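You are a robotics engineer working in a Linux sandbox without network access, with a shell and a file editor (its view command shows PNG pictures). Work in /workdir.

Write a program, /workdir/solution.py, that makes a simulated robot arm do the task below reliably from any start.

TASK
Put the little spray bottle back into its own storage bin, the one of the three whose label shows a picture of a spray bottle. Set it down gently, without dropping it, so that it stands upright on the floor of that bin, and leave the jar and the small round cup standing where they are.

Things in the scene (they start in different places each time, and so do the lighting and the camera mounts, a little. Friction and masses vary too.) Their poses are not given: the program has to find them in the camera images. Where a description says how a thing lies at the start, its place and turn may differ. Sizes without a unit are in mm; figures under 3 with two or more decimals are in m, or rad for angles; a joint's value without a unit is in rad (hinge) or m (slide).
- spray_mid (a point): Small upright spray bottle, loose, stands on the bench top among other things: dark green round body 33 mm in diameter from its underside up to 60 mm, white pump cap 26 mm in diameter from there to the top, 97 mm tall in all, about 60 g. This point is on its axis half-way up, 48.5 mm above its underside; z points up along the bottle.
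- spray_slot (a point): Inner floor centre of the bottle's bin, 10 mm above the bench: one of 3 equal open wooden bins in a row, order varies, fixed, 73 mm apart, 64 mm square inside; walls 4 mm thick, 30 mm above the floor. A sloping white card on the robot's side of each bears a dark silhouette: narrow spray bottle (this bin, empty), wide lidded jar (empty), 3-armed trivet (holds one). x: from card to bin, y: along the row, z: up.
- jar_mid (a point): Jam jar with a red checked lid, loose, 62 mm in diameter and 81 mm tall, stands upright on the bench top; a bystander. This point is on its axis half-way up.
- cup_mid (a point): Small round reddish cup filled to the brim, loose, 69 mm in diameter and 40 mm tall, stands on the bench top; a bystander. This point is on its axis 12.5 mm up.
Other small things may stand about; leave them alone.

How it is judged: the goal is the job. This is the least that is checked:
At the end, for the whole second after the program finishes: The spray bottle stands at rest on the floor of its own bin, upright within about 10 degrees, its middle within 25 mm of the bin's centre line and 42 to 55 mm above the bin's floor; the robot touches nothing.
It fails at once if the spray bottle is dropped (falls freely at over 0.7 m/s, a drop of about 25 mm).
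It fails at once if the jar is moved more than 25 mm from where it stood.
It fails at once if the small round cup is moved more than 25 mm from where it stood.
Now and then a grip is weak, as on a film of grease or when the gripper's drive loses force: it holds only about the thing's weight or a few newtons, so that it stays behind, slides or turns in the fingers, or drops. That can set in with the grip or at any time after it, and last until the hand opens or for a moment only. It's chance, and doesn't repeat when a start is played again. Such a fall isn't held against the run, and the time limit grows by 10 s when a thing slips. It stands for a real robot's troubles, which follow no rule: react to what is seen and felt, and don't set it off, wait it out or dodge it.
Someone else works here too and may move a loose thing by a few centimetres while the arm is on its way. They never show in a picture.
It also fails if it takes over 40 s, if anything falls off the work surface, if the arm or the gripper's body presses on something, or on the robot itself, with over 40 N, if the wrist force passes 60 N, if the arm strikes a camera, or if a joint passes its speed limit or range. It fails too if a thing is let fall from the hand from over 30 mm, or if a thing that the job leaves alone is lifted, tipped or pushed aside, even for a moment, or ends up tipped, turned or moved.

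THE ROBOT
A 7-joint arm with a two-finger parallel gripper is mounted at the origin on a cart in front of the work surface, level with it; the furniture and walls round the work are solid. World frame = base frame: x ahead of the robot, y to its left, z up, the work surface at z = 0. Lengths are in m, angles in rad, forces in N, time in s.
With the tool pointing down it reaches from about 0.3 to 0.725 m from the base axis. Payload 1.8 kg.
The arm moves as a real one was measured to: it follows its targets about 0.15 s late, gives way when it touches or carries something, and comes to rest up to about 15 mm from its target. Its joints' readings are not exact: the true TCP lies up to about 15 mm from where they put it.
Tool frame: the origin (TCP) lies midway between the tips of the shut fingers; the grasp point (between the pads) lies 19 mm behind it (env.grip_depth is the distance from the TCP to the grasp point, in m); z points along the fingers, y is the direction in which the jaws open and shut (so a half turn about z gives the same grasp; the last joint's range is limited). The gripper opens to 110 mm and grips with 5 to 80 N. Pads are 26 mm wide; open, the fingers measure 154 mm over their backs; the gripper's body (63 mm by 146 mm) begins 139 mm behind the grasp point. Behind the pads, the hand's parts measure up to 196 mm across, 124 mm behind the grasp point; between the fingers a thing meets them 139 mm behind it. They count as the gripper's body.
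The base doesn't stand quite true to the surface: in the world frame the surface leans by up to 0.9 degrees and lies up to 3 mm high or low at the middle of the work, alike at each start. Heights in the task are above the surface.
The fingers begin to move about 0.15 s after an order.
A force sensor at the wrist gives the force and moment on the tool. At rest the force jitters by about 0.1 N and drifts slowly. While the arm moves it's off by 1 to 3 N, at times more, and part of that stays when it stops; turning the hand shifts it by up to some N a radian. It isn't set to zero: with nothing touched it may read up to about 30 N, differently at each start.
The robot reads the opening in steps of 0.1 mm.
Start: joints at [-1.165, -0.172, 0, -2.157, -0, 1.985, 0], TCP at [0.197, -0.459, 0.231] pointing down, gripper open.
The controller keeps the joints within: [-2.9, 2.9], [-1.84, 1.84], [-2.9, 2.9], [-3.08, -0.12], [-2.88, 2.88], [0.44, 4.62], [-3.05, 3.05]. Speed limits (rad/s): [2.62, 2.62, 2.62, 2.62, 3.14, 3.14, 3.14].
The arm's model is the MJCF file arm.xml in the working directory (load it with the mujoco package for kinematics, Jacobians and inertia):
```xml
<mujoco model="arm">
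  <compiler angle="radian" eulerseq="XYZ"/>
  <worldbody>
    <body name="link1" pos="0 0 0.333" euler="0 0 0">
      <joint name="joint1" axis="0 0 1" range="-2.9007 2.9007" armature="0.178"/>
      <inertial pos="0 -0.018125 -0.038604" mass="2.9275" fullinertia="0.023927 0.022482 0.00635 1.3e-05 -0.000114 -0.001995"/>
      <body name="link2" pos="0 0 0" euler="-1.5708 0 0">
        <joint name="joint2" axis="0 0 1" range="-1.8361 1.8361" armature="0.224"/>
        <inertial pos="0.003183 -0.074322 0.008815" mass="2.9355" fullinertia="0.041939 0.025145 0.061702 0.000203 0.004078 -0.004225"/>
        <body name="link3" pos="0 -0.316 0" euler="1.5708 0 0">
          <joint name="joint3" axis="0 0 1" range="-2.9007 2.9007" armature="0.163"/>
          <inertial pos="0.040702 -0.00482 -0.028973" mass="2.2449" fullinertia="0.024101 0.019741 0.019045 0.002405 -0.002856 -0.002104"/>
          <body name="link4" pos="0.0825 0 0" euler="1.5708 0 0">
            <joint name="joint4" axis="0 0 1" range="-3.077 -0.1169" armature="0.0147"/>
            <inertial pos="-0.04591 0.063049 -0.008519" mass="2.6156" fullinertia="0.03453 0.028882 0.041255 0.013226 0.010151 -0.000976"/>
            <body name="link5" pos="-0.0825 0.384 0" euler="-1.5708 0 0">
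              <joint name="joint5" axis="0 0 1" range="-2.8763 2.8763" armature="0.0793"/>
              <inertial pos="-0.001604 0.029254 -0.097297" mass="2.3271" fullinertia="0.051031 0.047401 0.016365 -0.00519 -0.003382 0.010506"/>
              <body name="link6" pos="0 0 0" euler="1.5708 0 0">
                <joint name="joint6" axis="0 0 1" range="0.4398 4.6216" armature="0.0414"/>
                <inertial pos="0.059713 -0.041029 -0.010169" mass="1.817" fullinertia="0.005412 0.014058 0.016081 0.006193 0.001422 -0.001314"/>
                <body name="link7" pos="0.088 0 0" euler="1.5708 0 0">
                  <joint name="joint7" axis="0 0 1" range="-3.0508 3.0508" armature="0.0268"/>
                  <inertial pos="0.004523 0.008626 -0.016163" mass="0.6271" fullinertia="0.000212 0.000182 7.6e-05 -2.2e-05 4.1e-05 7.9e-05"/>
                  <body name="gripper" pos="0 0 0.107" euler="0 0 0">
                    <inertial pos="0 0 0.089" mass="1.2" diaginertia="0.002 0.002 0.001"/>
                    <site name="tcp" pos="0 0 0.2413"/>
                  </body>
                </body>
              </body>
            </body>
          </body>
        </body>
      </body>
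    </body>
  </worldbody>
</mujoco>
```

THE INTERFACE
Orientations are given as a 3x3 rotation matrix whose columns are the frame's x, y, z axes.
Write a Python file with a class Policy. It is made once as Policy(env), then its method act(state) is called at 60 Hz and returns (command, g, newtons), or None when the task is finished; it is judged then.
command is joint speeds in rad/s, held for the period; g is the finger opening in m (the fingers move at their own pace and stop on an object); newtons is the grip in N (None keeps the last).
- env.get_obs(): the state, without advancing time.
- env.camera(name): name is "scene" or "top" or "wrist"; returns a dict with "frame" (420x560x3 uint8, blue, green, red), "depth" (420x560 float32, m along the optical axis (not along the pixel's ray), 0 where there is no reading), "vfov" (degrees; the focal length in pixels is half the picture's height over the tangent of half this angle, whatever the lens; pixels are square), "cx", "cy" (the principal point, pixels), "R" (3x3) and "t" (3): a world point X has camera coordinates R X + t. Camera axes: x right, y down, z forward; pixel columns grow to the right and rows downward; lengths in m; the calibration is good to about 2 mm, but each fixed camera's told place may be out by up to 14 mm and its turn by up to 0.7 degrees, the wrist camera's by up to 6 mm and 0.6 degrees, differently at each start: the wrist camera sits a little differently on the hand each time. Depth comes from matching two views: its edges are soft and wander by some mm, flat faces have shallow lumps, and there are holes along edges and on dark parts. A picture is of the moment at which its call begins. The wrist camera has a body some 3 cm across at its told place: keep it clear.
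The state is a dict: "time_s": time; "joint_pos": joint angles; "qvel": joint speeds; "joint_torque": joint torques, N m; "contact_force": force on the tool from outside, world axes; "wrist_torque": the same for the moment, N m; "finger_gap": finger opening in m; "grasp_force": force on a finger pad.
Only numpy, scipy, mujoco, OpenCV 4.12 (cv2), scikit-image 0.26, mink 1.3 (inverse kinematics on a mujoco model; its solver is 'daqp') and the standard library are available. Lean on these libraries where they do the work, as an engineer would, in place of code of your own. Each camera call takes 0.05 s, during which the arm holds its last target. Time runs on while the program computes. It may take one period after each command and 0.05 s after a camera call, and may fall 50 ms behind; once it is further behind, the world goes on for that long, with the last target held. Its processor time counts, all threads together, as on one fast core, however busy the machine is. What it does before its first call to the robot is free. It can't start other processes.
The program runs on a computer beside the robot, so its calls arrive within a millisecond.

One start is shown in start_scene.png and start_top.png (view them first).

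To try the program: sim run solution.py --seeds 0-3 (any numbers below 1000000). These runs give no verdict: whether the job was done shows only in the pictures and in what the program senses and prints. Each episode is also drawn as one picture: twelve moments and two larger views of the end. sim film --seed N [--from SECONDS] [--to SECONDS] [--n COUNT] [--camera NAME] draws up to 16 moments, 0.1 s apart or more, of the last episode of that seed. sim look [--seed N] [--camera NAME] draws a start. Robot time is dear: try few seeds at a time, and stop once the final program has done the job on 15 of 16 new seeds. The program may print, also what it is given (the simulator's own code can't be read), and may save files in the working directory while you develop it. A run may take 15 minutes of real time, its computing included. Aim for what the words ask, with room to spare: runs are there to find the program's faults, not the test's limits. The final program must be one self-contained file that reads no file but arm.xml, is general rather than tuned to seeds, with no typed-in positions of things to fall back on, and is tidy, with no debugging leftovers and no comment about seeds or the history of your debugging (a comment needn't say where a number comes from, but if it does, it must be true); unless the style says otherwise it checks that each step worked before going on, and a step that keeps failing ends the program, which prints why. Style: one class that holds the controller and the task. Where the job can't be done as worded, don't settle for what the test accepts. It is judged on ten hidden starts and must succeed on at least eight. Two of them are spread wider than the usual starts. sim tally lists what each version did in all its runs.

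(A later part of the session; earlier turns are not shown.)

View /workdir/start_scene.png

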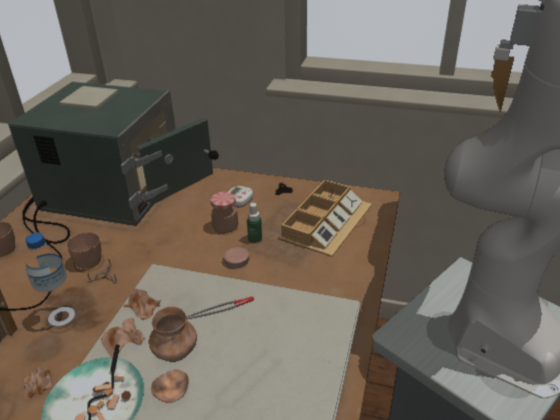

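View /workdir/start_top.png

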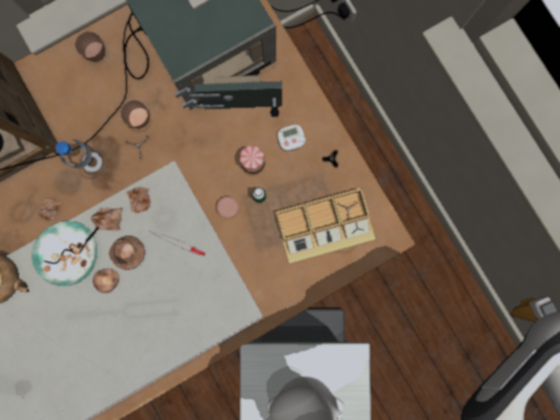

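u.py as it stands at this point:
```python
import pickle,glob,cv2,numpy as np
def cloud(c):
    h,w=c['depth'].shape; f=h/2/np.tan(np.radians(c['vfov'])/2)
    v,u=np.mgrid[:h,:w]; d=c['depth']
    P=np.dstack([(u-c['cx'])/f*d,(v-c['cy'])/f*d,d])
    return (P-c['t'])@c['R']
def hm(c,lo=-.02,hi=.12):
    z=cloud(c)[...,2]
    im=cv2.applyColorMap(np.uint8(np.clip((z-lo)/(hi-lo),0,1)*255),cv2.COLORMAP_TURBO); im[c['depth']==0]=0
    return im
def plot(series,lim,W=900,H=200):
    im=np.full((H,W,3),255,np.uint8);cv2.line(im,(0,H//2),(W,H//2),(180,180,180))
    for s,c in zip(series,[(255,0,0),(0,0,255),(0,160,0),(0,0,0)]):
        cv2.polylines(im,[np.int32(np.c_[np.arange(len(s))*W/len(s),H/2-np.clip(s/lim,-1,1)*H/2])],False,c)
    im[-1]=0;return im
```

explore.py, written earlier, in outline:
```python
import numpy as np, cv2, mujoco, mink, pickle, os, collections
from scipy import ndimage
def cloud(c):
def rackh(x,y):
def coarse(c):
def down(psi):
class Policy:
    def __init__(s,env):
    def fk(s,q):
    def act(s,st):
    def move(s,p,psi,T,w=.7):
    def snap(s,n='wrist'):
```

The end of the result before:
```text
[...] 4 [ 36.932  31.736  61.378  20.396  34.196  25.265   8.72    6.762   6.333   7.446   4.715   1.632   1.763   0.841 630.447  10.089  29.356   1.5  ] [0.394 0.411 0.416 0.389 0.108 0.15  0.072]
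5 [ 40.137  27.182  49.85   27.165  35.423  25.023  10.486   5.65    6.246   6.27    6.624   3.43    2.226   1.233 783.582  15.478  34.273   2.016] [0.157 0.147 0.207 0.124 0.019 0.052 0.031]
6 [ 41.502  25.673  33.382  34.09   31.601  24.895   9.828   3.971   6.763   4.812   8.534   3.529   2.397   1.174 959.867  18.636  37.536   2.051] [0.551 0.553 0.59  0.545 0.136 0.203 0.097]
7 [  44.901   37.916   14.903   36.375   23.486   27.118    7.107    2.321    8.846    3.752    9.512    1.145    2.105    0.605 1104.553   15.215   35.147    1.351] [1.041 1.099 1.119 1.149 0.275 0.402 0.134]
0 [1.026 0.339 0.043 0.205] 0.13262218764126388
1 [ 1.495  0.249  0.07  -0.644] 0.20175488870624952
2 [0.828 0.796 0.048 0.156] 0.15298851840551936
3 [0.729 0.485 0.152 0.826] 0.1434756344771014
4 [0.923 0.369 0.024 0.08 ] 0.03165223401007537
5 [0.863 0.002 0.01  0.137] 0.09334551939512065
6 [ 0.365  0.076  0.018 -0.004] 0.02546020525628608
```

```bash
cd /workdir; cat > tune.py <<'E'
from u import *
import mujoco,mink,collections,itertools
np.set_printoptions(precision=2,suppress=True,linewidth=170)
from explore import down
KQ=np.array([40,30,50,25,35,25,10.]);DQ=np.array([4,6,5,5,3,2,1.]);KX=np.array([750]*3+[15]*3);DX=np.array([37]*3+[2]*3)
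FR=np.array([1.05,1.5,.85,.75,.92,.86,.37]);BI=np.array([.2,-.64,.15,.8,.08,.14,0]);DT=1/60
m0=mujoco.MjModel.from_xml_path('arm.xml');q0=np.array([-1.165,-.172,0,-2.157,0,1.985,0])
cfg=mink.Configuration(m0);cfg.update(q0);ft=mink.FrameTask('tcp','site',1.,.5);pt=mink.PostureTask(m0,[0,0,.02,0,0,0,0]);pt.set_target(q0)
p=np.array([.197,-.4586,.2305,-1.165]);REF=[];ends=[]
for g,T,w in [([.45,0,.2,0],2.2,.3),([.55,.2,.13,.7],1.3,.4),([.555,.195,.125,.7],.4,.3),([.555,.195,.04,.7],1,.3),([.555,.195,.11,.7],.8,.1),([.45,-.05,.11,.2],1.5,.3),([.45,-.05,.06,.2],.8,.1),([.45,-.05,.045,.2],1.2,.3)]:
    n=int(T*60);p0=p.copy()
    for i in range(1,n+int(w*60)+1):
        u=min(i/n,1);p=p0+u**3*(10-15*u+6*u*u)*(np.array(g)-p0)
        ft.set_target(mink.SE3.from_rotation_and_translation(mink.SO3.from_matrix(down(p[3])),p[:3]))
        v=mink.solve_ik(cfg,[ft,pt],DT,'daqp',1e-5);cfg.integrate_inplace(v,DT);REF.append((cfg.q.copy(),v.copy(),p[:3].copy()))
    ends.append(len(REF)-1)
def jac(m,d):
    j=np.zeros((6,7));mujoco.mj_jacBody(m,d,j[:3],j[3:],m.body('gripper').id);return j
def sim(kp,ki,kf,ke,eps,lag=6,fs=1,dl=4):
    m=mujoco.MjModel.from_xml_path('arm.xml');m.opt.timestep=DT/8;m.dof_frictionloss[:]=FR*fs;m.dof_damping[:]=[.3,.25,.8,.5,.37,0,.08];m.dof_solimp[:]=[.999,.9999,.001,.5,2];m.dof_solref[:]=[.005,1]
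    d=mujoco.MjData(m);d.qpos[:]=q0;mujoco.mj_forward(m,d);qc=q0.copy();Q=collections.deque([q0]*(dl+1),dl+1);I=q0*0;E=[];V=[];vp=q0*0;fr=q0*0
    for k,(qr,v,p) in enumerate(REF):
        qd,vd,pd=REF[max(k-lag,0)];e=qd-d.qpos;J=jac(m,d);K=np.diag(KQ)+J.T@(KX[:,None]*J);D=np.diag(DQ)+J.T@(DX[:,None]*J)
        I=np.clip(I+ki*DT*e,-.02,.02);Ma=np.zeros(7);mujoco.mj_mulM(m,d,Ma,(v-vp)/DT);vp=v
        fr+=.4*(np.tanh((v+ke*e)/eps)-fr)
        want=qr+kp*e+I+np.linalg.solve(K,D@v+Ma+kf*FR*fr)
        u=np.clip((want-qc)/DT,-2,2);qc=qc+u*DT;Q.append(qc);E.append(pd-d.site_xpos[0]);V.append(u)
        for _ in range(8):
            d.qfrc_applied[:]=d.qfrc_bias-BI+K@(Q[0]-d.qpos)-D@d.qvel;mujoco.mj_step(m,d)
    return np.array(E),np.array(V)
if __name__=='__main__':
  for a in itertools.product([.3,.8],[0,1.5],[.7,.95],[4,10],[.03],[5]):
    r=[]
    for fs,dl in((1,4),(.75,5),(1.3,4)):
        E,V=sim(*a,fs=fs,dl=dl);n=np.linalg.norm(E,axis=1)*1e3;r+=[n[ends[1]:ends[4]].max(),n[ends].mean(),n[ends].max()]
    print(a,np.array(r))
E
python3 tune.py
```

```text
(0.3, 0, 0.7, 4, 0.03, 5) [3.98 2.67 3.74 4.06 1.87 2.54 5.49 3.96 5.25]
(0.3, 0, 0.7, 10, 0.03, 5) [3.5  2.46 3.35 4.03 1.78 2.11 5.32 3.75 4.85]
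(0.3, 0, 0.95, 4, 0.03, 5) [3.05 1.97 2.9  3.83 1.84 2.38 4.42 2.93 4.14]
(0.3, 0, 0.95, 10, 0.03, 5) [3.13 1.84 2.45 3.48 1.63 2.28 3.86 2.66 3.62]
(0.3, 1.5, 0.7, 4, 0.03, 5) [4.02 1.42 2.35 3.43 0.97 1.67 7.31 1.71 2.92]
(0.3, 1.5, 0.7, 10, 0.03, 5) [4.08 1.2  1.77 3.41 0.73 1.11 7.36 1.41 2.95]
(0.3, 1.5, 0.95, 4, 0.03, 5) [2.08 1.36 2.24 2.71 1.16 1.52 4.73 1.55 2.62]
(0.3, 1.5, 0.95, 10, 0.03, 5) [2.29 1.18 1.69 2.87 0.73 1.11 4.79 1.26 1.94]
(0.8, 0, 0.7, 4, 0.03, 5) [3.28 2.16 3.08 3.22 1.55 2.25 4.37 3.   3.85]
(0.8, 0, 0.7, 10, 0.03, 5) [2.8  1.94 2.53 3.25 1.31 1.83 4.14 2.75 3.52]
(0.8, 0, 0.95, 4, 0.03, 5) [2.97 1.65 2.43 3.12 1.41 2.04 3.7  2.36 3.43]
(0.8, 0, 0.95, 10, 0.03, 5) [3.   1.49 2.03 3.14 0.94 1.25 3.12 2.09 2.76]
(0.8, 1.5, 0.7, 4, 0.03, 5) [3.22 1.22 2.53 2.52 1.   1.51 5.91 1.39 3.54]
(0.8, 1.5, 0.7, 10, 0.03, 5) [3.14 1.11 2.35 2.96 0.68 1.22 5.72 1.25 3.46]
(0.8, 1.5, 0.95, 4, 0.03, 5) [2.25 1.11 1.72 2.43 0.78 1.29 3.73 1.36 2.84]
(0.8, 1.5, 0.95, 10, 0.03, 5) [2.16 0.9  1.49 2.23 0.76 2.   3.61 1.18 2.61]
```

```bash
cd /workdir; cat > v7.py <<'E'
from u import *
from explore import coarse
from scipy.optimize import least_squares
np.set_printoptions(precision=4,suppress=True,linewidth=170)
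def level(c):
    P=cloud(c);Q=P[(c['depth']>0)&(abs(P[...,2])<.03)][::5];s=Q
    for tol in(.012,.006,.003,.002):
        a=np.linalg.lstsq(np.c_[s[:,:2],np.ones(len(s))],s[:,2],rcond=None)[0];s=Q[abs(Q[:,2]-Q[:,:2]@a[:2]-a[2])<tol]
    P[...,2]-=P[...,:2]@a[:2]+a[2];return P,a
def loc(Q,r): 
    c,s=np.cos(r[2]),np.sin(r[2]);return (Q[:,:2]-r[:2])@np.array([[c,-s],[s,c]])
rows=[];prof=[]
for f in sorted(glob.glob('old/e*')):
    log,pics=pickle.load(open(f,'rb'));r0=coarse(pics[0][1])[0][1:];print(r0);row=[]
    for i in(3,4):
        c=pics[i][1];P,a=level(c);Q=P[(c['depth']>0)&(P[...,2]>.028)&(P[...,2]<.05)];l=loc(Q,r0);Q=Q[(abs(l[:,0])<.06)&(abs(l[:,1])<.135)]
        def res(r):
            l=loc(Q,r);dx=np.abs(l[:,:1]-[-.038,.034]).min(1);dy=np.abs(l[:,1:]-[-.107,-.0365,.0365,.107]).min(1);return np.minimum(dx,dy)
        r=r0
        for fs in(.01,.003): r=least_squares(res,r,loss='cauchy',f_scale=fs,x_scale=[1,1,10]).x
        print(' ',r,a,r[:2]@a[:2]+a[2])
        cs,sn=np.cos(r[2]),np.sin(r[2]);gx,gy=np.mgrid[.06:-.11:-.0005,.13:-.13:-.0005]
        X=r[0]+cs*gx-sn*gy;Y=r[1]+sn*gx+cs*gy;Z=np.minimum(.04,.04+(gx+.04)*.8)+a[0]*X+a[1]*Y+a[2]
        C=np.dstack([X,Y,Z])@c['R'].T+c['t'];fo=210/np.tan(np.radians(c['vfov'])/2)
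        im=cv2.remap(c['frame'],np.float32(C[...,0]/C[...,2]*fo+c['cx']),np.float32(C[...,1]/C[...,2]*fo+c['cy']),1)
        for y in(-.073,0,.073): cv2.rectangle(im,(int((.13-y-.032)*2000),56),(int((.13-y+.032)*2000),184),(255,0,0))
        row.append(im)
    Q=P[c['depth']>0];l=loc(Q,r);k=(abs(l[:,1])<.022)&(abs(l[:,0])<.12);im=np.zeros((340,520,3),np.uint8)
    im[::20]=60;im[:,::20]=60;im[np.clip(300-Q[k,2]*2000,0,339).astype(int),(260+l[k,0]*2000).astype(int)]=c['frame'][c['depth']>0][k];row.append(im)
    c=pics[7][1];P,a=level(c);ok=c['depth']>0;col=c['frame'].astype(float);g=ok&(col[...,1]>1.3*col[...,2])&(P[...,2]>.01)&(P[...,0]<.66)
    b=np.median(P[g],0);k=ok&(np.linalg.norm(P[...,:2]-b[:2],axis=2)<.03)&(P[...,2]<.11);t=k&(P[...,2]>.088);b=P[t].mean(0);print('  top',b,P[t][:,2].max())
    im=np.full((340,260,3),(90,0,0),np.uint8);im[::30]=60;im[:,::30]=60;im[np.clip(330-P[k][:,2]*3000,0,339).astype(int),(np.linalg.norm(P[k][:,:2]-b[:2],axis=1)*3000).astype(int)]=c['frame'][k];row.append(im)
    rows.append(np.hstack([x[:340] for x in row]))
cv2.imwrite('t.png',np.vstack(rows))
E
python3 v7.py
```

View /workdir/t.png

```text
[ 0.4565 -0.0675  0.2094]
  [ 0.4824 -0.0758  0.184 ] [ 0.0143 -0.0146 -0.0079] 0.0001474571838527977
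  [ 0.4814 -0.0745  0.182 ] [ 0.0157 -0.0154 -0.0084] 0.00029554039267548106
  top [0.5642 0.1679 0.0948] 0.1077694737822345
[0.5495 0.0165 0.2094]
  [0.5699 0.012  0.2246] [ 0.0192 -0.0112 -0.0074] 0.0033665738891557892
  [0.5686 0.0134 0.2274] [ 0.0201 -0.0124 -0.008 ] 0.0032740592934532974
  top [0.4653 0.1927 0.0939] 0.09835387324794899
[ 0.4715 -0.0645  0.2094]
  [ 0.4834 -0.0658  0.2603] [ 0.0144 -0.0131 -0.0001] 0.00776611685037148
  [ 0.4824 -0.0647  0.2586] [ 0.0156 -0.0137 -0.0004] 0.007998917082760853
  top [0.55   0.1538 0.095 ] 0.10894715870302661
[0.5255 0.0075 0.3491]
  [0.5372 0.015  0.3203] [ 0.0149 -0.0066 -0.0005] 0.007418735793543923
  [0.5359 0.0159 0.3184] [ 0.0159 -0.0086 -0.0012] 0.007235811853427943
  top [0.5244 0.2428 0.0941] 0.0969369963708824
```

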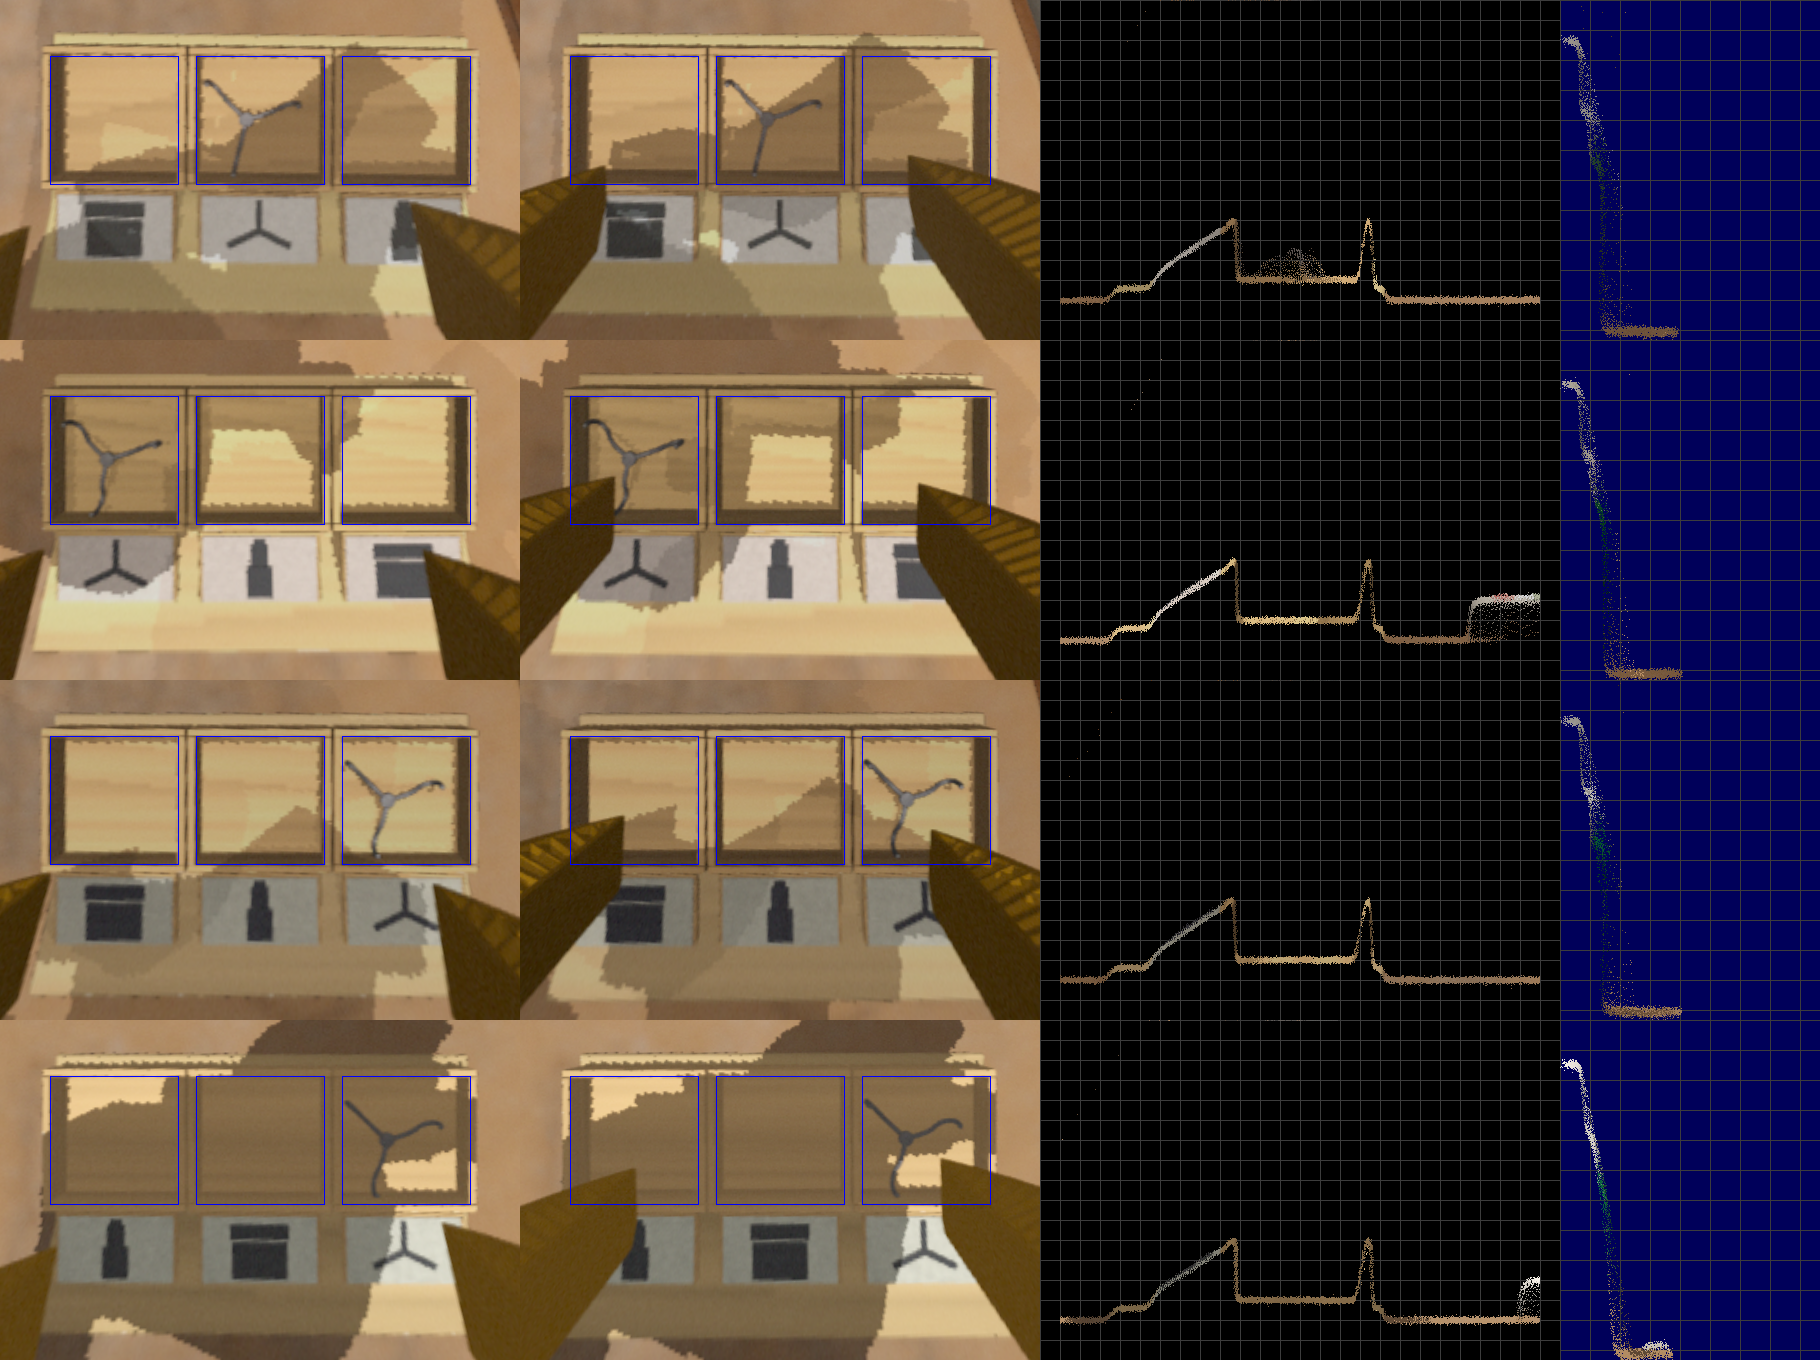

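```bash
cd /workdir; cat > solution.py <<'E'
"""Put the spray bottle into the bin whose label shows a spray bottle.

The top camera gives a rough layout; everything the hand acts on is measured again with the
wrist camera, so that errors in the joints' readings cancel. The jaw axis is kept level, so a
hand pose is five numbers: x, y, z of the TCP, yaw, and tilt about the jaw axis.
"""
import itertools
from collections import deque
from types import SimpleNamespace

import cv2
import mink
import mujoco
import numpy as np
from scipy import ndimage
from scipy.optimize import least_squares

DT = 1 / 60
UP = np.array([0.0, 0.0, 1.0])

# The arm's servo: stiffness and damping at the joints and at the flange, and joint friction.
JOINT_K = np.diag([40.0, 30, 50, 25, 35, 25, 10])
JOINT_D = np.diag([4.0, 6, 5, 5, 3, 2, 1])
FLANGE_K = np.diag([750.0] * 3 + [15.0] * 3)
FLANGE_D = np.diag([37.0] * 3 + [2.0] * 3)
FRICTION = np.array([1.05, 1.5, 0.85, 0.75, 0.92, 0.86, 0.37])
DELAY = 5  # periods

# The bottle: cylinders (radius, from, to) along its axis, measured from its underside.
BODY = (0.0165, 0.0, 0.060)
COLLAR = (0.0125, 0.060, 0.073)
PUMP = (0.008, 0.073, 0.096)

# The rack; heights are above the bench.
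BIN_PITCH, BIN_HALF, BIN_FLOOR, BIN_RIM = 0.073, 0.032, 0.010, 0.040

# The hand and the way it is used.
PAD_HALF = 0.013
WIDE_OPEN, GRASP_OPEN, RELEASE_OPEN = 0.110, 0.062, 0.052
GRIP_FORCE = 25.0
GRIP_HEIGHT = 0.039  # fingertips above the bottle's underside: on its body, clear of a bin's rim
HOVER = 0.080        # the hand comes in and leaves over this distance along its fingers
LOOK_HEIGHT = 0.16
SLIP = 0.005
ATTEMPTS = 4

# The obstacle map covers the space in front of the robot.
MAP_ORIGIN, MAP_SHAPE, CELL, MAP_LAYERS = np.array([0.15, -0.50]), (120, 167), 0.006, 56


# ---------------------------------------------------------------- geometry

def rotation(pose):
    """Tool frame for a pose; with no tilt the fingers point down."""
    c, s, ct, st = np.cos(pose[3]), np.sin(pose[3]), np.cos(pose[4]), np.sin(pose[4])
    return np.array([[c * ct, s, c * st], [s * ct, -c, s * st], [st, 0.0, -ct]])


def backed_off(pose, distance):
    return pose - np.r_[distance * rotation(pose)[:, 2], 0, 0]


def turn_2d(yaw):
    return np.array([[np.cos(yaw), -np.sin(yaw)], [np.sin(yaw), np.cos(yaw)]])


def in_rack(xy, rack):
    return (xy - rack[:2]) @ turn_2d(rack[2])


def lean(axis):
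    return np.arccos(np.clip(axis[2], -1, 1))


def yaw_near_azimuth(yaw, xy):
    """The same yaw, counted so that the last joint is nearest the middle of its range."""
    azimuth = np.arctan2(xy[1], xy[0])
    return azimuth + (yaw - azimuth + np.pi) % (2 * np.pi) - np.pi


def cylinder_distance(points, base, axis, part):
    radius, start, end = part
    along = (points - base) @ axis
    across = np.sqrt(np.maximum(((points - base) ** 2).sum(-1) - along ** 2, 0)) - radius
    beyond = np.maximum(start - along, along - end)
    outside = np.hypot(np.maximum(across, 0), np.maximum(beyond, 0))
    return outside + np.minimum(np.maximum(across, beyond), 0)


def hand_points(gap):
    """Points on the fingers, body, camera and wrist, in the tool frame."""
    def box(xs, ys, zs):
        return list(itertools.product(xs, ys, zs))

    points = []
    for back in np.arange(0, 0.13, 0.012):
        outer = gap / 2 + min(0.014 + 0.4 * back, 0.044)
        points += box((-PAD_HALF, 0, PAD_HALF), (-outer, -gap / 2, gap / 2, outer), [-back])
    points += box((-0.032, 0.032), np.linspace(-0.098, 0.098, 9), np.arange(-0.14, -0.25, -0.025))
    points += box((0.05, 0.085), (-0.025, 0, 0.025), (-0.20, -0.24))
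    points += box((-0.06, 0, 0.06), (-0.06, 0, 0.06), (-0.28, -0.34, -0.40))
    return np.array(points)


def bottle_points(base, axis):
    """Points on a held bottle, in the tool frame."""
    side = np.cross(axis, [0, 1, 0])
    ring = [np.cos(a) * side + [0, np.sin(a), 0] for a in np.arange(8) * np.pi / 4]
    return np.array([base + s * axis + BODY[0] * r for s in (0, 0.02, 0.04, 0.06, 0.09) for r in ring])


# ---------------------------------------------------------------- vision

def focal_length(shot):
    return shot["depth"].shape[0] / 2 / np.tan(np.radians(shot["vfov"]) / 2)


def project(shot, points):
    seen = points @ shot["R"].T + shot["t"]
    return seen[..., :2] / seen[..., 2:] * focal_length(shot) + [shot["cx"], shot["cy"]]


def point_cloud(shot):
    depth = cv2.medianBlur(shot["depth"], 3)
    rows, cols = np.indices(depth.shape)
    scale = depth / focal_length(shot)
    seen = np.dstack([(cols - shot["cx"]) * scale, (rows - shot["cy"]) * scale, depth])
    return (seen - shot["t"]) @ shot["R"], depth > 0


def grow(mask, pixels):
    return cv2.dilate(mask.astype(np.uint8), np.ones((2 * pixels + 1,) * 2, np.uint8)) > 0


def surface_z(plane, xy):
    return xy[..., :2] @ plane[:2] + plane[2]


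def fit_surface(points, plane):
    """Refine the bench's plane, z = a x + b y + c."""
    points = points[::11]
    points = points[np.hypot(points[:, 0], points[:, 1]) > 0.28]
    for band in (0.03, 0.012, 0.006, 0.003, 0.002, 0.002):
        near = points[abs(points[:, 2] - surface_z(plane, points)) < band]
        if len(near) < 300:
            break
        plane = np.linalg.lstsq(np.c_[near[:, :2], np.ones(len(near))], near[:, 2], rcond=None)[0]
    return plane


def camera_shift(shot, tcp, frame, gap):
    """True minus told place of the wrist camera, in the tool frame, from the fingertips' corners."""
    hsv = cv2.cvtColor(cv2.GaussianBlur(shot["frame"], (3, 3), 0), cv2.COLOR_BGR2HSV_FULL).astype(int)
    corners = np.array([[PAD_HALF, -gap / 2, 0], [PAD_HALF, gap / 2, 0]])
    reach = (shot["R"] @ tcp + shot["t"])[2]
    near = (shot["depth"] > 0.7 * reach) & (shot["depth"] < 1.05 * reach)
    hue, saturation, _ = np.median(hsv[near], axis=0)
    finger = (abs(hsv[..., 0] - hue) <= 4) & (hsv[..., 1] > 0.8 * saturation) & grow(near, 8)
    pixels = np.argwhere(ndimage.binary_opening(finger, np.ones((2, 2))))[:, ::-1]
    found = []
    for told, inward in zip(project(shot, tcp + corners @ frame.T), (1, -1)):
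        close = pixels[abs(pixels - told).max(1) < 25]
        if len(close) < 50:
            raise RuntimeError("the wrist camera does not show the fingertips")
        found.append(close[np.argmax(close @ [inward, -1])] + [inward, -1])
    fit = least_squares(lambda shift: np.r_[
        (project(shot, tcp + (corners - shift) @ frame.T) - found).ravel(), 200 * shift[2]], np.zeros(3))
    if np.linalg.norm(fit.x) > 0.014:
        raise RuntimeError("the fingertips are not where the wrist camera should see them")
    return fit.x


def map_cells(xy):
    cells = np.floor((xy[:, :2] - MAP_ORIGIN) / CELL).astype(int)
    inside = ((cells >= 0) & (cells < MAP_SHAPE)).all(1)
    return tuple(cells[inside].T), inside


def card_height(x):
    return BIN_RIM + 0.73 * (x + BIN_HALF + 0.003)


def rack_height(x, y):
    y = abs(y - np.clip(np.round(y / BIN_PITCH), -1, 1) * BIN_PITCH)
    ring = np.maximum(abs(x), y)
    height = np.where(ring < BIN_HALF, BIN_FLOOR, np.where(ring < BIN_PITCH / 2, BIN_RIM, 0))
    return np.where((x < -BIN_PITCH / 2) & (x > -0.075) & (y < 0.031), card_height(x), height)


def search_rack(view):
    """Rough x, y and yaw of the rack, by correlating its shape with the heights seen."""
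    step = CELL / 2
    shape = 2 * np.array(MAP_SHAPE)
    edges = [MAP_ORIGIN[i] + step * np.arange(shape[i] + 1) for i in range(2)]
    x, y = view.points[view.valid][:, :2].T
    total, count = (ndimage.gaussian_filter(np.histogram2d(x, y, edges, weights=w)[0], 0.7)
                    for w in (np.clip(view.height[view.valid], 0, 0.05), None))
    heights = np.float32(total / (count + 1e-3))

    def correlate(image, kernel):
        return cv2.filter2D(image, -1, np.float32(kernel), borderType=cv2.BORDER_CONSTANT)

    grid = np.moveaxis(np.mgrid[-50:51, -50:51], 0, -1) * step
    best = (0.0, None)
    for yaw in np.radians(np.arange(-80, 81, 5)):
        x, y = np.moveaxis(grid @ turn_2d(yaw), -1, 0)
        window = (x > -0.09) & (x < 0.045) & (abs(y) < 0.118)
        model = ndimage.gaussian_filter(rack_height(x, y), 1.5)
        model = (model - model[window].mean()) * window
        spread = correlate(heights ** 2, window) - correlate(heights, window) ** 2 / window.sum()
        score = correlate(heights, model / np.linalg.norm(model)) / np.sqrt(np.maximum(spread, 1e-2))
        if score.max() > best[0]:
            cell = np.array(np.unravel_index(score.argmax(), score.shape))
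            best = (score.max(), np.r_[MAP_ORIGIN + (cell + 0.5) * step, yaw])
    if best[0] < 0.5:
        raise RuntimeError("the bins are not to be seen")
    return best[1]


def fit_rack(view, guess, reach):
    """Fit the bins' rims, starting up to `reach` from the guess. None if they do not fit."""
    points = view.points[view.valid & (abs(view.height - BIN_RIM + 0.002) < 0.009)][:, :2]
    points = points[(abs(in_rack(points, guess)) < np.array([0.05, 0.12]) + reach).all(1)]
    if len(points) < 150:
        return None
    points = points[::len(points) // 600 + 1]

    def misfit(rack):
        x, y = in_rack(points, rack).T
        long_walls = np.hypot(abs(x[:, None] - [-0.038, 0.034]).min(1), np.maximum(abs(y) - 0.109, 0))
        cross_walls = np.hypot(abs(abs(y)[:, None] - [0.0365, 0.107]).min(1), np.maximum(abs(x) - 0.036, 0))
        return np.minimum(long_walls, cross_walls)

    steps = np.arange(-reach, reach + 1e-6, 0.005)
    start = min((guess + [dx, dy, 0] for dx in steps for dy in steps),
                key=lambda rack: np.minimum(misfit(rack), 0.008).sum())
    rack = least_squares(lambda rack: np.r_[misfit(rack), (rack - start) * [0.5, 0.5, 0.02]], start,
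                         loss="cauchy", f_scale=0.003, x_scale=[1, 1, 10]).x
    return rack if np.mean(misfit(rack) < 0.005) > 0.5 else None


def read_labels(view, rack):
    """Which bin (-1, 0, 1 along the row) bears the bottle, and the lead over any other reading."""
    drawings = np.ones((3, 28, 40), np.float32)  # bottle, jar, trivet; one pixel is 1 mm
    drawings[0, 12:, 14:27] = drawings[0, 2:12, 16:25] = 0
    drawings[1, 2:, 6:35] = 0
    for end in ((20, 0), (5, 23), (35, 23)):
        cv2.line(drawings[2], (20, 16), end, 0, 2)
    x, y = np.mgrid[-0.038:-0.0715:-0.001, 0.024:-0.0245:-0.001]
    grey = np.log(np.float32(view.shot["frame"].mean(2)) + 5)
    scores = np.zeros((3, 3))
    for i in range(3):
        xy = rack[:2] + np.dstack([x, y + (i - 1) * BIN_PITCH]) @ turn_2d(rack[2]).T
        pixels = project(view.shot, np.dstack([xy, card_height(x) + surface_z(view.plane, xy)]))
        card = cv2.remap(grey, np.float32(pixels), None, cv2.INTER_LINEAR)
        scores[i] = [cv2.matchTemplate(card, cv2.GaussianBlur(d, (0, 0), 0.8), cv2.TM_CCOEFF_NORMED).max()
                     for d in drawings]
    readings = np.zeros(3)
    for order in itertools.permutations(range(3)):
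        readings[order[0]] = max(readings[order[0]], scores[order, range(3)].sum())
    ranked = np.sort(readings)
    return int(readings.argmax()) - 1, ranked[2] - ranked[1]


def search_bottle(view):
    """Rough x, y of the standing bottle: the greenest spot with about the bottle's height."""
    blue, green, red = np.moveaxis(np.float32(view.shot["frame"]), -1, 0)
    greenness = np.maximum(green - (2 * red + blue) / 3, 0) / (green + 20)
    height = np.float32(np.where(view.valid, view.height, 0))
    radius = np.hypot(view.points[..., 0], view.points[..., 1])
    fits = (height > 0.045) & ~grow(height > 0.125, 6) & (radius > 0.25) & (radius < 0.76)
    score = cv2.GaussianBlur(greenness, (0, 0), 4) * fits
    if score.max() < 0.01:
        raise RuntimeError("the bottle is not to be seen")
    spot = view.points[np.unravel_index(score.argmax(), score.shape)][:2]
    return view.points[fits & (np.linalg.norm(view.points[..., :2] - spot, axis=-1) < 0.025)].mean(0)[:2]


def fit_bottle(view, near, reach):
    """The bottle's underside and axis, from its green body and white cap. None if not seen."""
    colour = np.float32(view.shot["frame"])
    blue, green, red = np.moveaxis(colour, -1, 0)
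    is_green = (green > 1.25 * red + 2) & (green > 1.12 * blue)
    usable = view.valid & (view.height > 0.007)
    labels, _ = ndimage.label(grow(is_green, 3))
    sizes = np.bincount(labels[is_green & usable], minlength=1)
    for label in np.argsort(-sizes)[:min(5, np.sum(sizes >= 25))]:
        patch = labels == label
        body = view.points[patch & is_green & usable]
        centre = np.median(body, axis=0)
        size = np.percentile(np.linalg.norm(body - centre, axis=1), 90)
        if np.linalg.norm(centre[:2] - near[:2]) > reach or size > 0.05:
            continue
        is_white = usable & ~is_green & (np.ptp(colour, axis=2) < 0.22 * green)
        is_white[is_white] = np.linalg.norm(view.points[is_white] - centre, axis=1) < 0.08
        parts, _ = ndimage.label(grow(is_white, 1))
        cap = view.points[is_white & np.isin(parts, parts[patch & is_white])]
        if len(cap) >= 25:
            bottle = fit_bottle_shape(body[::len(body) // 150 + 1], cap[::len(cap) // 250 + 1], view.eye)
            if bottle is not None:
                return bottle
    return None


def fit_bottle_shape(body, cap, eye):
    def unpack(x):
        axis = np.array([np.sin(x[3]) * np.cos(x[4]), np.sin(x[4]), np.cos(x[3]) * np.cos(x[4])])
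        return x[:3] - BODY[2] * axis, axis

    def misfit(x):
        pose = unpack(x)
        to_cap = np.minimum(cylinder_distance(cap, *pose, COLLAR), cylinder_distance(cap, *pose, PUMP))
        return np.r_[cylinder_distance(body, *pose, BODY), to_cap]

    centre = np.median(body, axis=0)
    centre += 0.012 * (centre - eye) / np.linalg.norm(centre - eye)
    starts = []
    for a, b in itertools.product(np.radians(np.arange(-180, 180, 20)), np.radians(np.arange(-80, 81, 20))):
        starts.append(np.r_[centre + 0.028 * unpack(np.r_[centre, a, b])[1], a, b])
    starts.sort(key=lambda x: np.minimum(abs(misfit(x)), 0.012).sum())
    fit = min((least_squares(misfit, x, loss="cauchy", f_scale=0.002, x_scale=[1, 1, 1, 30, 30],
                             max_nfev=20, ftol=1e-3) for x in starts[:3]), key=lambda f: f.cost)
    good = abs(fit.fun) < 0.004
    if good[:len(body)].mean() < 0.5 or good[len(body):].sum() < 15:
        return None
    base, axis = unpack(fit.x)
    return SimpleNamespace(base=base, axis=axis)
E
cat > t1.py <<'E'
from u import *
import solution as S,time,mujoco
from types import SimpleNamespace
np.set_printoptions(precision=4,suppress=True,linewidth=170)
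def view(c,tool=None,gap=0):
    P,ok=S.point_cloud(c)
    if tool is not None:
        l=(P-tool[0])@tool[1];ok=ok&~S.grow(ok&(((abs(l[...,1])>gap/2-.004)&(l[...,2]<.006)&(abs(l[...,0])<.03))|(l[...,2]<-.12)),4)
    pl=S.fit_surface(P[ok],np.zeros(3));return SimpleNamespace(shot=c,points=P,valid=ok,plane=pl,height=P[...,2]-S.surface_z(pl,P),eye=-c['R'].T@c['t'])
m=mujoco.MjModel.from_xml_path('arm.xml');D=mujoco.MjData(m)
for f in sorted(glob.glob('data/s*')):
    d=pickle.load(open(f,'rb'));t=time.time();v=view(d['top']);D.qpos[:]=d['obs']['joint_pos'];mujoco.mj_kinematics(m,D)
    print(S.search_rack(v),S.search_bottle(v),S.camera_shift(d['wrist'],D.site_xpos[0],D.site_xmat[0].reshape(3,3),.1105)*1e3,time.time()-t)
for f in sorted(glob.glob('old/e*')):
    log,pics=pickle.load(open(f,'rb'));v=view(pics[0][1]);r=S.search_rack(v);b=S.search_bottle(v);print(r,b)
    for i in range(3,8):
        t=time.time();v=view(pics[i][1],pics[i][3],pics[i][2]['finger_gap']);t1=time.time()
        rr=S.fit_rack(v,r,.035 if i==3 else .005);
        if i==3:r=rr
        t2=time.time();B=S.fit_bottle(v,b,.12)
        print('  ',rr,S.read_labels(v,r) if i<5 else '',B and (B.base+B.axis*.06-[0,0,S.surface_z(v.plane,B.base)],B.axis),np.round([t1-t,t2-t1,time.time()-t2],2))
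E
OMP_NUM_THREADS=1 python3 t1.py
```

```text
[0.5265 0.0085 0.3491] [0.5264 0.209 ] [-0.296   0.6848  1.9431] 3.73746395111084
[ 0.4815 -0.0125  0.4363] [0.622  0.2742] [2.2608 4.9058 0.188 ] 3.337048292160034
[ 0.4545 -0.0665  0.1745] [0.5366 0.1685] [ 2.8664 -0.7416  1.4084] 2.8980469703674316
[0.5085 0.0475 0.1745] [0.6625 0.1574] [ 3.711  -0.6841 -0.6549] 3.5943119525909424
[ 0.4575 -0.0665  0.1745] [0.5441 0.1684] [-1.9349  0.5615 -3.9362] 3.161371946334839
[0.5505 0.0175 0.2618] [0.4531 0.1857] [-4.5212 -0.9669 -3.2749] 3.0876405239105225
[ 0.4725 -0.0635  0.2618] [0.5292 0.1467] [ 0.0579 -1.1194  4.1753] 3.239372730255127
[ 0.4575 -0.0005  0.1745] [0.5262 0.1037] [0.2517 2.2049 0.9408] 3.351945638656616
[ 0.4575 -0.0665  0.1745] [0.543  0.1707]
   [ 0.4832 -0.0764  0.1808] (-1, np.float64(0.3000490963459015)) (array([0.5678, 0.1597, 0.0596]), array([-0.0163,  0.0307,  0.9994])) [0.15 0.08 0.21]
   [ 0.4817 -0.0748  0.1772] (-1, np.float64(0.054828912019729614)) None [0.05 0.02 0.08]
   [ 0.4835 -0.067   0.1806]  (array([0.5661, 0.165 , 0.0603]), array([-0.0016,  0.0023,  1.    ])) [0.04 0.02 0.22]
   [ 0.4839 -0.067   0.1907]  (array([0.5656, 0.1655, 0.0602]), array([ 0.0129, -0.0169,  0.9998])) [0.05 0.02 0.27]
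   [ 0.4823 -0.0675  0.1795]  (array([0.565 , 0.165 , 0.0601]), array([-0.0215,  0.028 ,  0.9994])) [0.05 0.02 0.22]
[0.5505 0.0175 0.2618] [0.4514 0.1863]
   [0.5698 0.0129 0.2281] (0, np.float64(0.6806415021419525)) (array([0.4737, 0.1815, 0.0587]), array([-0.0062,  0.0341,  0.9994])) [0.05 0.08 0.24]
   [0.5686 0.0132 0.2284] (0, np.float64(0.5579046308994293)) None [0.05 0.02 0.04]
   [0.5645 0.0184 0.22  ]  (array([0.469 , 0.1857, 0.0586]), array([-0.0195, -0.0061,  0.9998])) [0.05 0.03 0.18]
   [0.5638 0.0185 0.2189]  (array([0.4685, 0.1858, 0.0584]), array([-0.017 ,  0.0029,  0.9999])) [0.05 0.02 0.22]
   None  (array([0.4663, 0.1908, 0.0587]), array([-0.014 , -0.0048,  0.9999])) [0.05 0.   0.17]
[ 0.4725 -0.0665  0.2618] [0.5295 0.1462]
   [ 0.4833 -0.0659  0.2633] (0, np.float64(0.8395948708057404)) (array([0.5506, 0.1473, 0.0601]), array([-0.0097,  0.0062,  0.9999])) [0.04 0.12 0.38]
   [ 0.4821 -0.0644  0.2586] (0, np.float64(0.624386340379715)) (array([0.5497, 0.1486, 0.0566]), array([-0.0096,  0.0259,  0.9996])) [0.06 0.02 0.19]
   [ 0.4829 -0.0576  0.2591]  (array([0.5489, 0.152 , 0.0601]), array([-0.0139,  0.0121,  0.9998])) [0.05 0.02 0.38]
   [ 0.4824 -0.0568  0.2662]  (array([0.5484, 0.1523, 0.0601]), array([-0.0202, -0.0087,  0.9998])) [0.06 0.03 0.4 ]
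   [ 0.4824 -0.0577  0.226 ]  (array([0.551 , 0.1517, 0.06  ]), array([-0.025 ,  0.0121,  0.9996])) [0.09 0.06 0.23]
[0.5265 0.0085 0.3491] [0.5241 0.205 ]
   [0.5371 0.0151 0.3193] (1, np.float64(0.9929963052272797)) (array([0.5278, 0.2377, 0.0591]), array([-0.0172,  0.0084,  0.9998])) [0.76 0.08 0.2 ]
   [0.5358 0.0161 0.3166] (1, np.float64(0.7780670821666718)) None [0.04 0.02 0.11]
   [0.536  0.0229 0.3202]  (array([0.5258, 0.2425, 0.059 ]), array([-0.0143, -0.0056,  0.9999])) [0.03 0.02 0.15]
   [0.5352 0.0231 0.3179]  (array([0.5249, 0.2428, 0.0592]), array([-0.0178, -0.0014,  0.9998])) [0.04 0.02 0.15]
   [0.5346 0.0215 0.3177]  (array([0.5247, 0.2415, 0.0591]), array([-0.0103,  0.0133,  0.9999])) [0.05 0.02 0.15]
```

```bash
cd /workdir; cat > t2.py <<'E'
exec(open('t1.py').read().split("for f in")[0])
import cProfile,pstats
d=pickle.load(open(sorted(glob.glob('data/s*'))[0],'rb'));v=view(d['top'])
cProfile.run('S.search_rack(v);S.search_bottle(v)','prof');pstats.Stats('prof').sort_stats('tottime').print_stats(5)
E
python3 t2.py | tail -12
```

```text

   Ordered by: internal time
   List reduced from 122 to 5 due to restriction <5>

   ncalls  tottime  percall  cumtime  percall filename:lineno(function)
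       99    3.202    0.032    3.202    0.032 {filter2D}
        1    0.078    0.078    3.468    3.468 /workdir/solution.py:190(search_rack)
       33    0.074    0.002    0.074    0.002 {method 'dot' of 'numpy.ndarray' objects}
        1    0.027    0.027    0.142    0.142 /workdir/solution.py:265(search_bottle)
```

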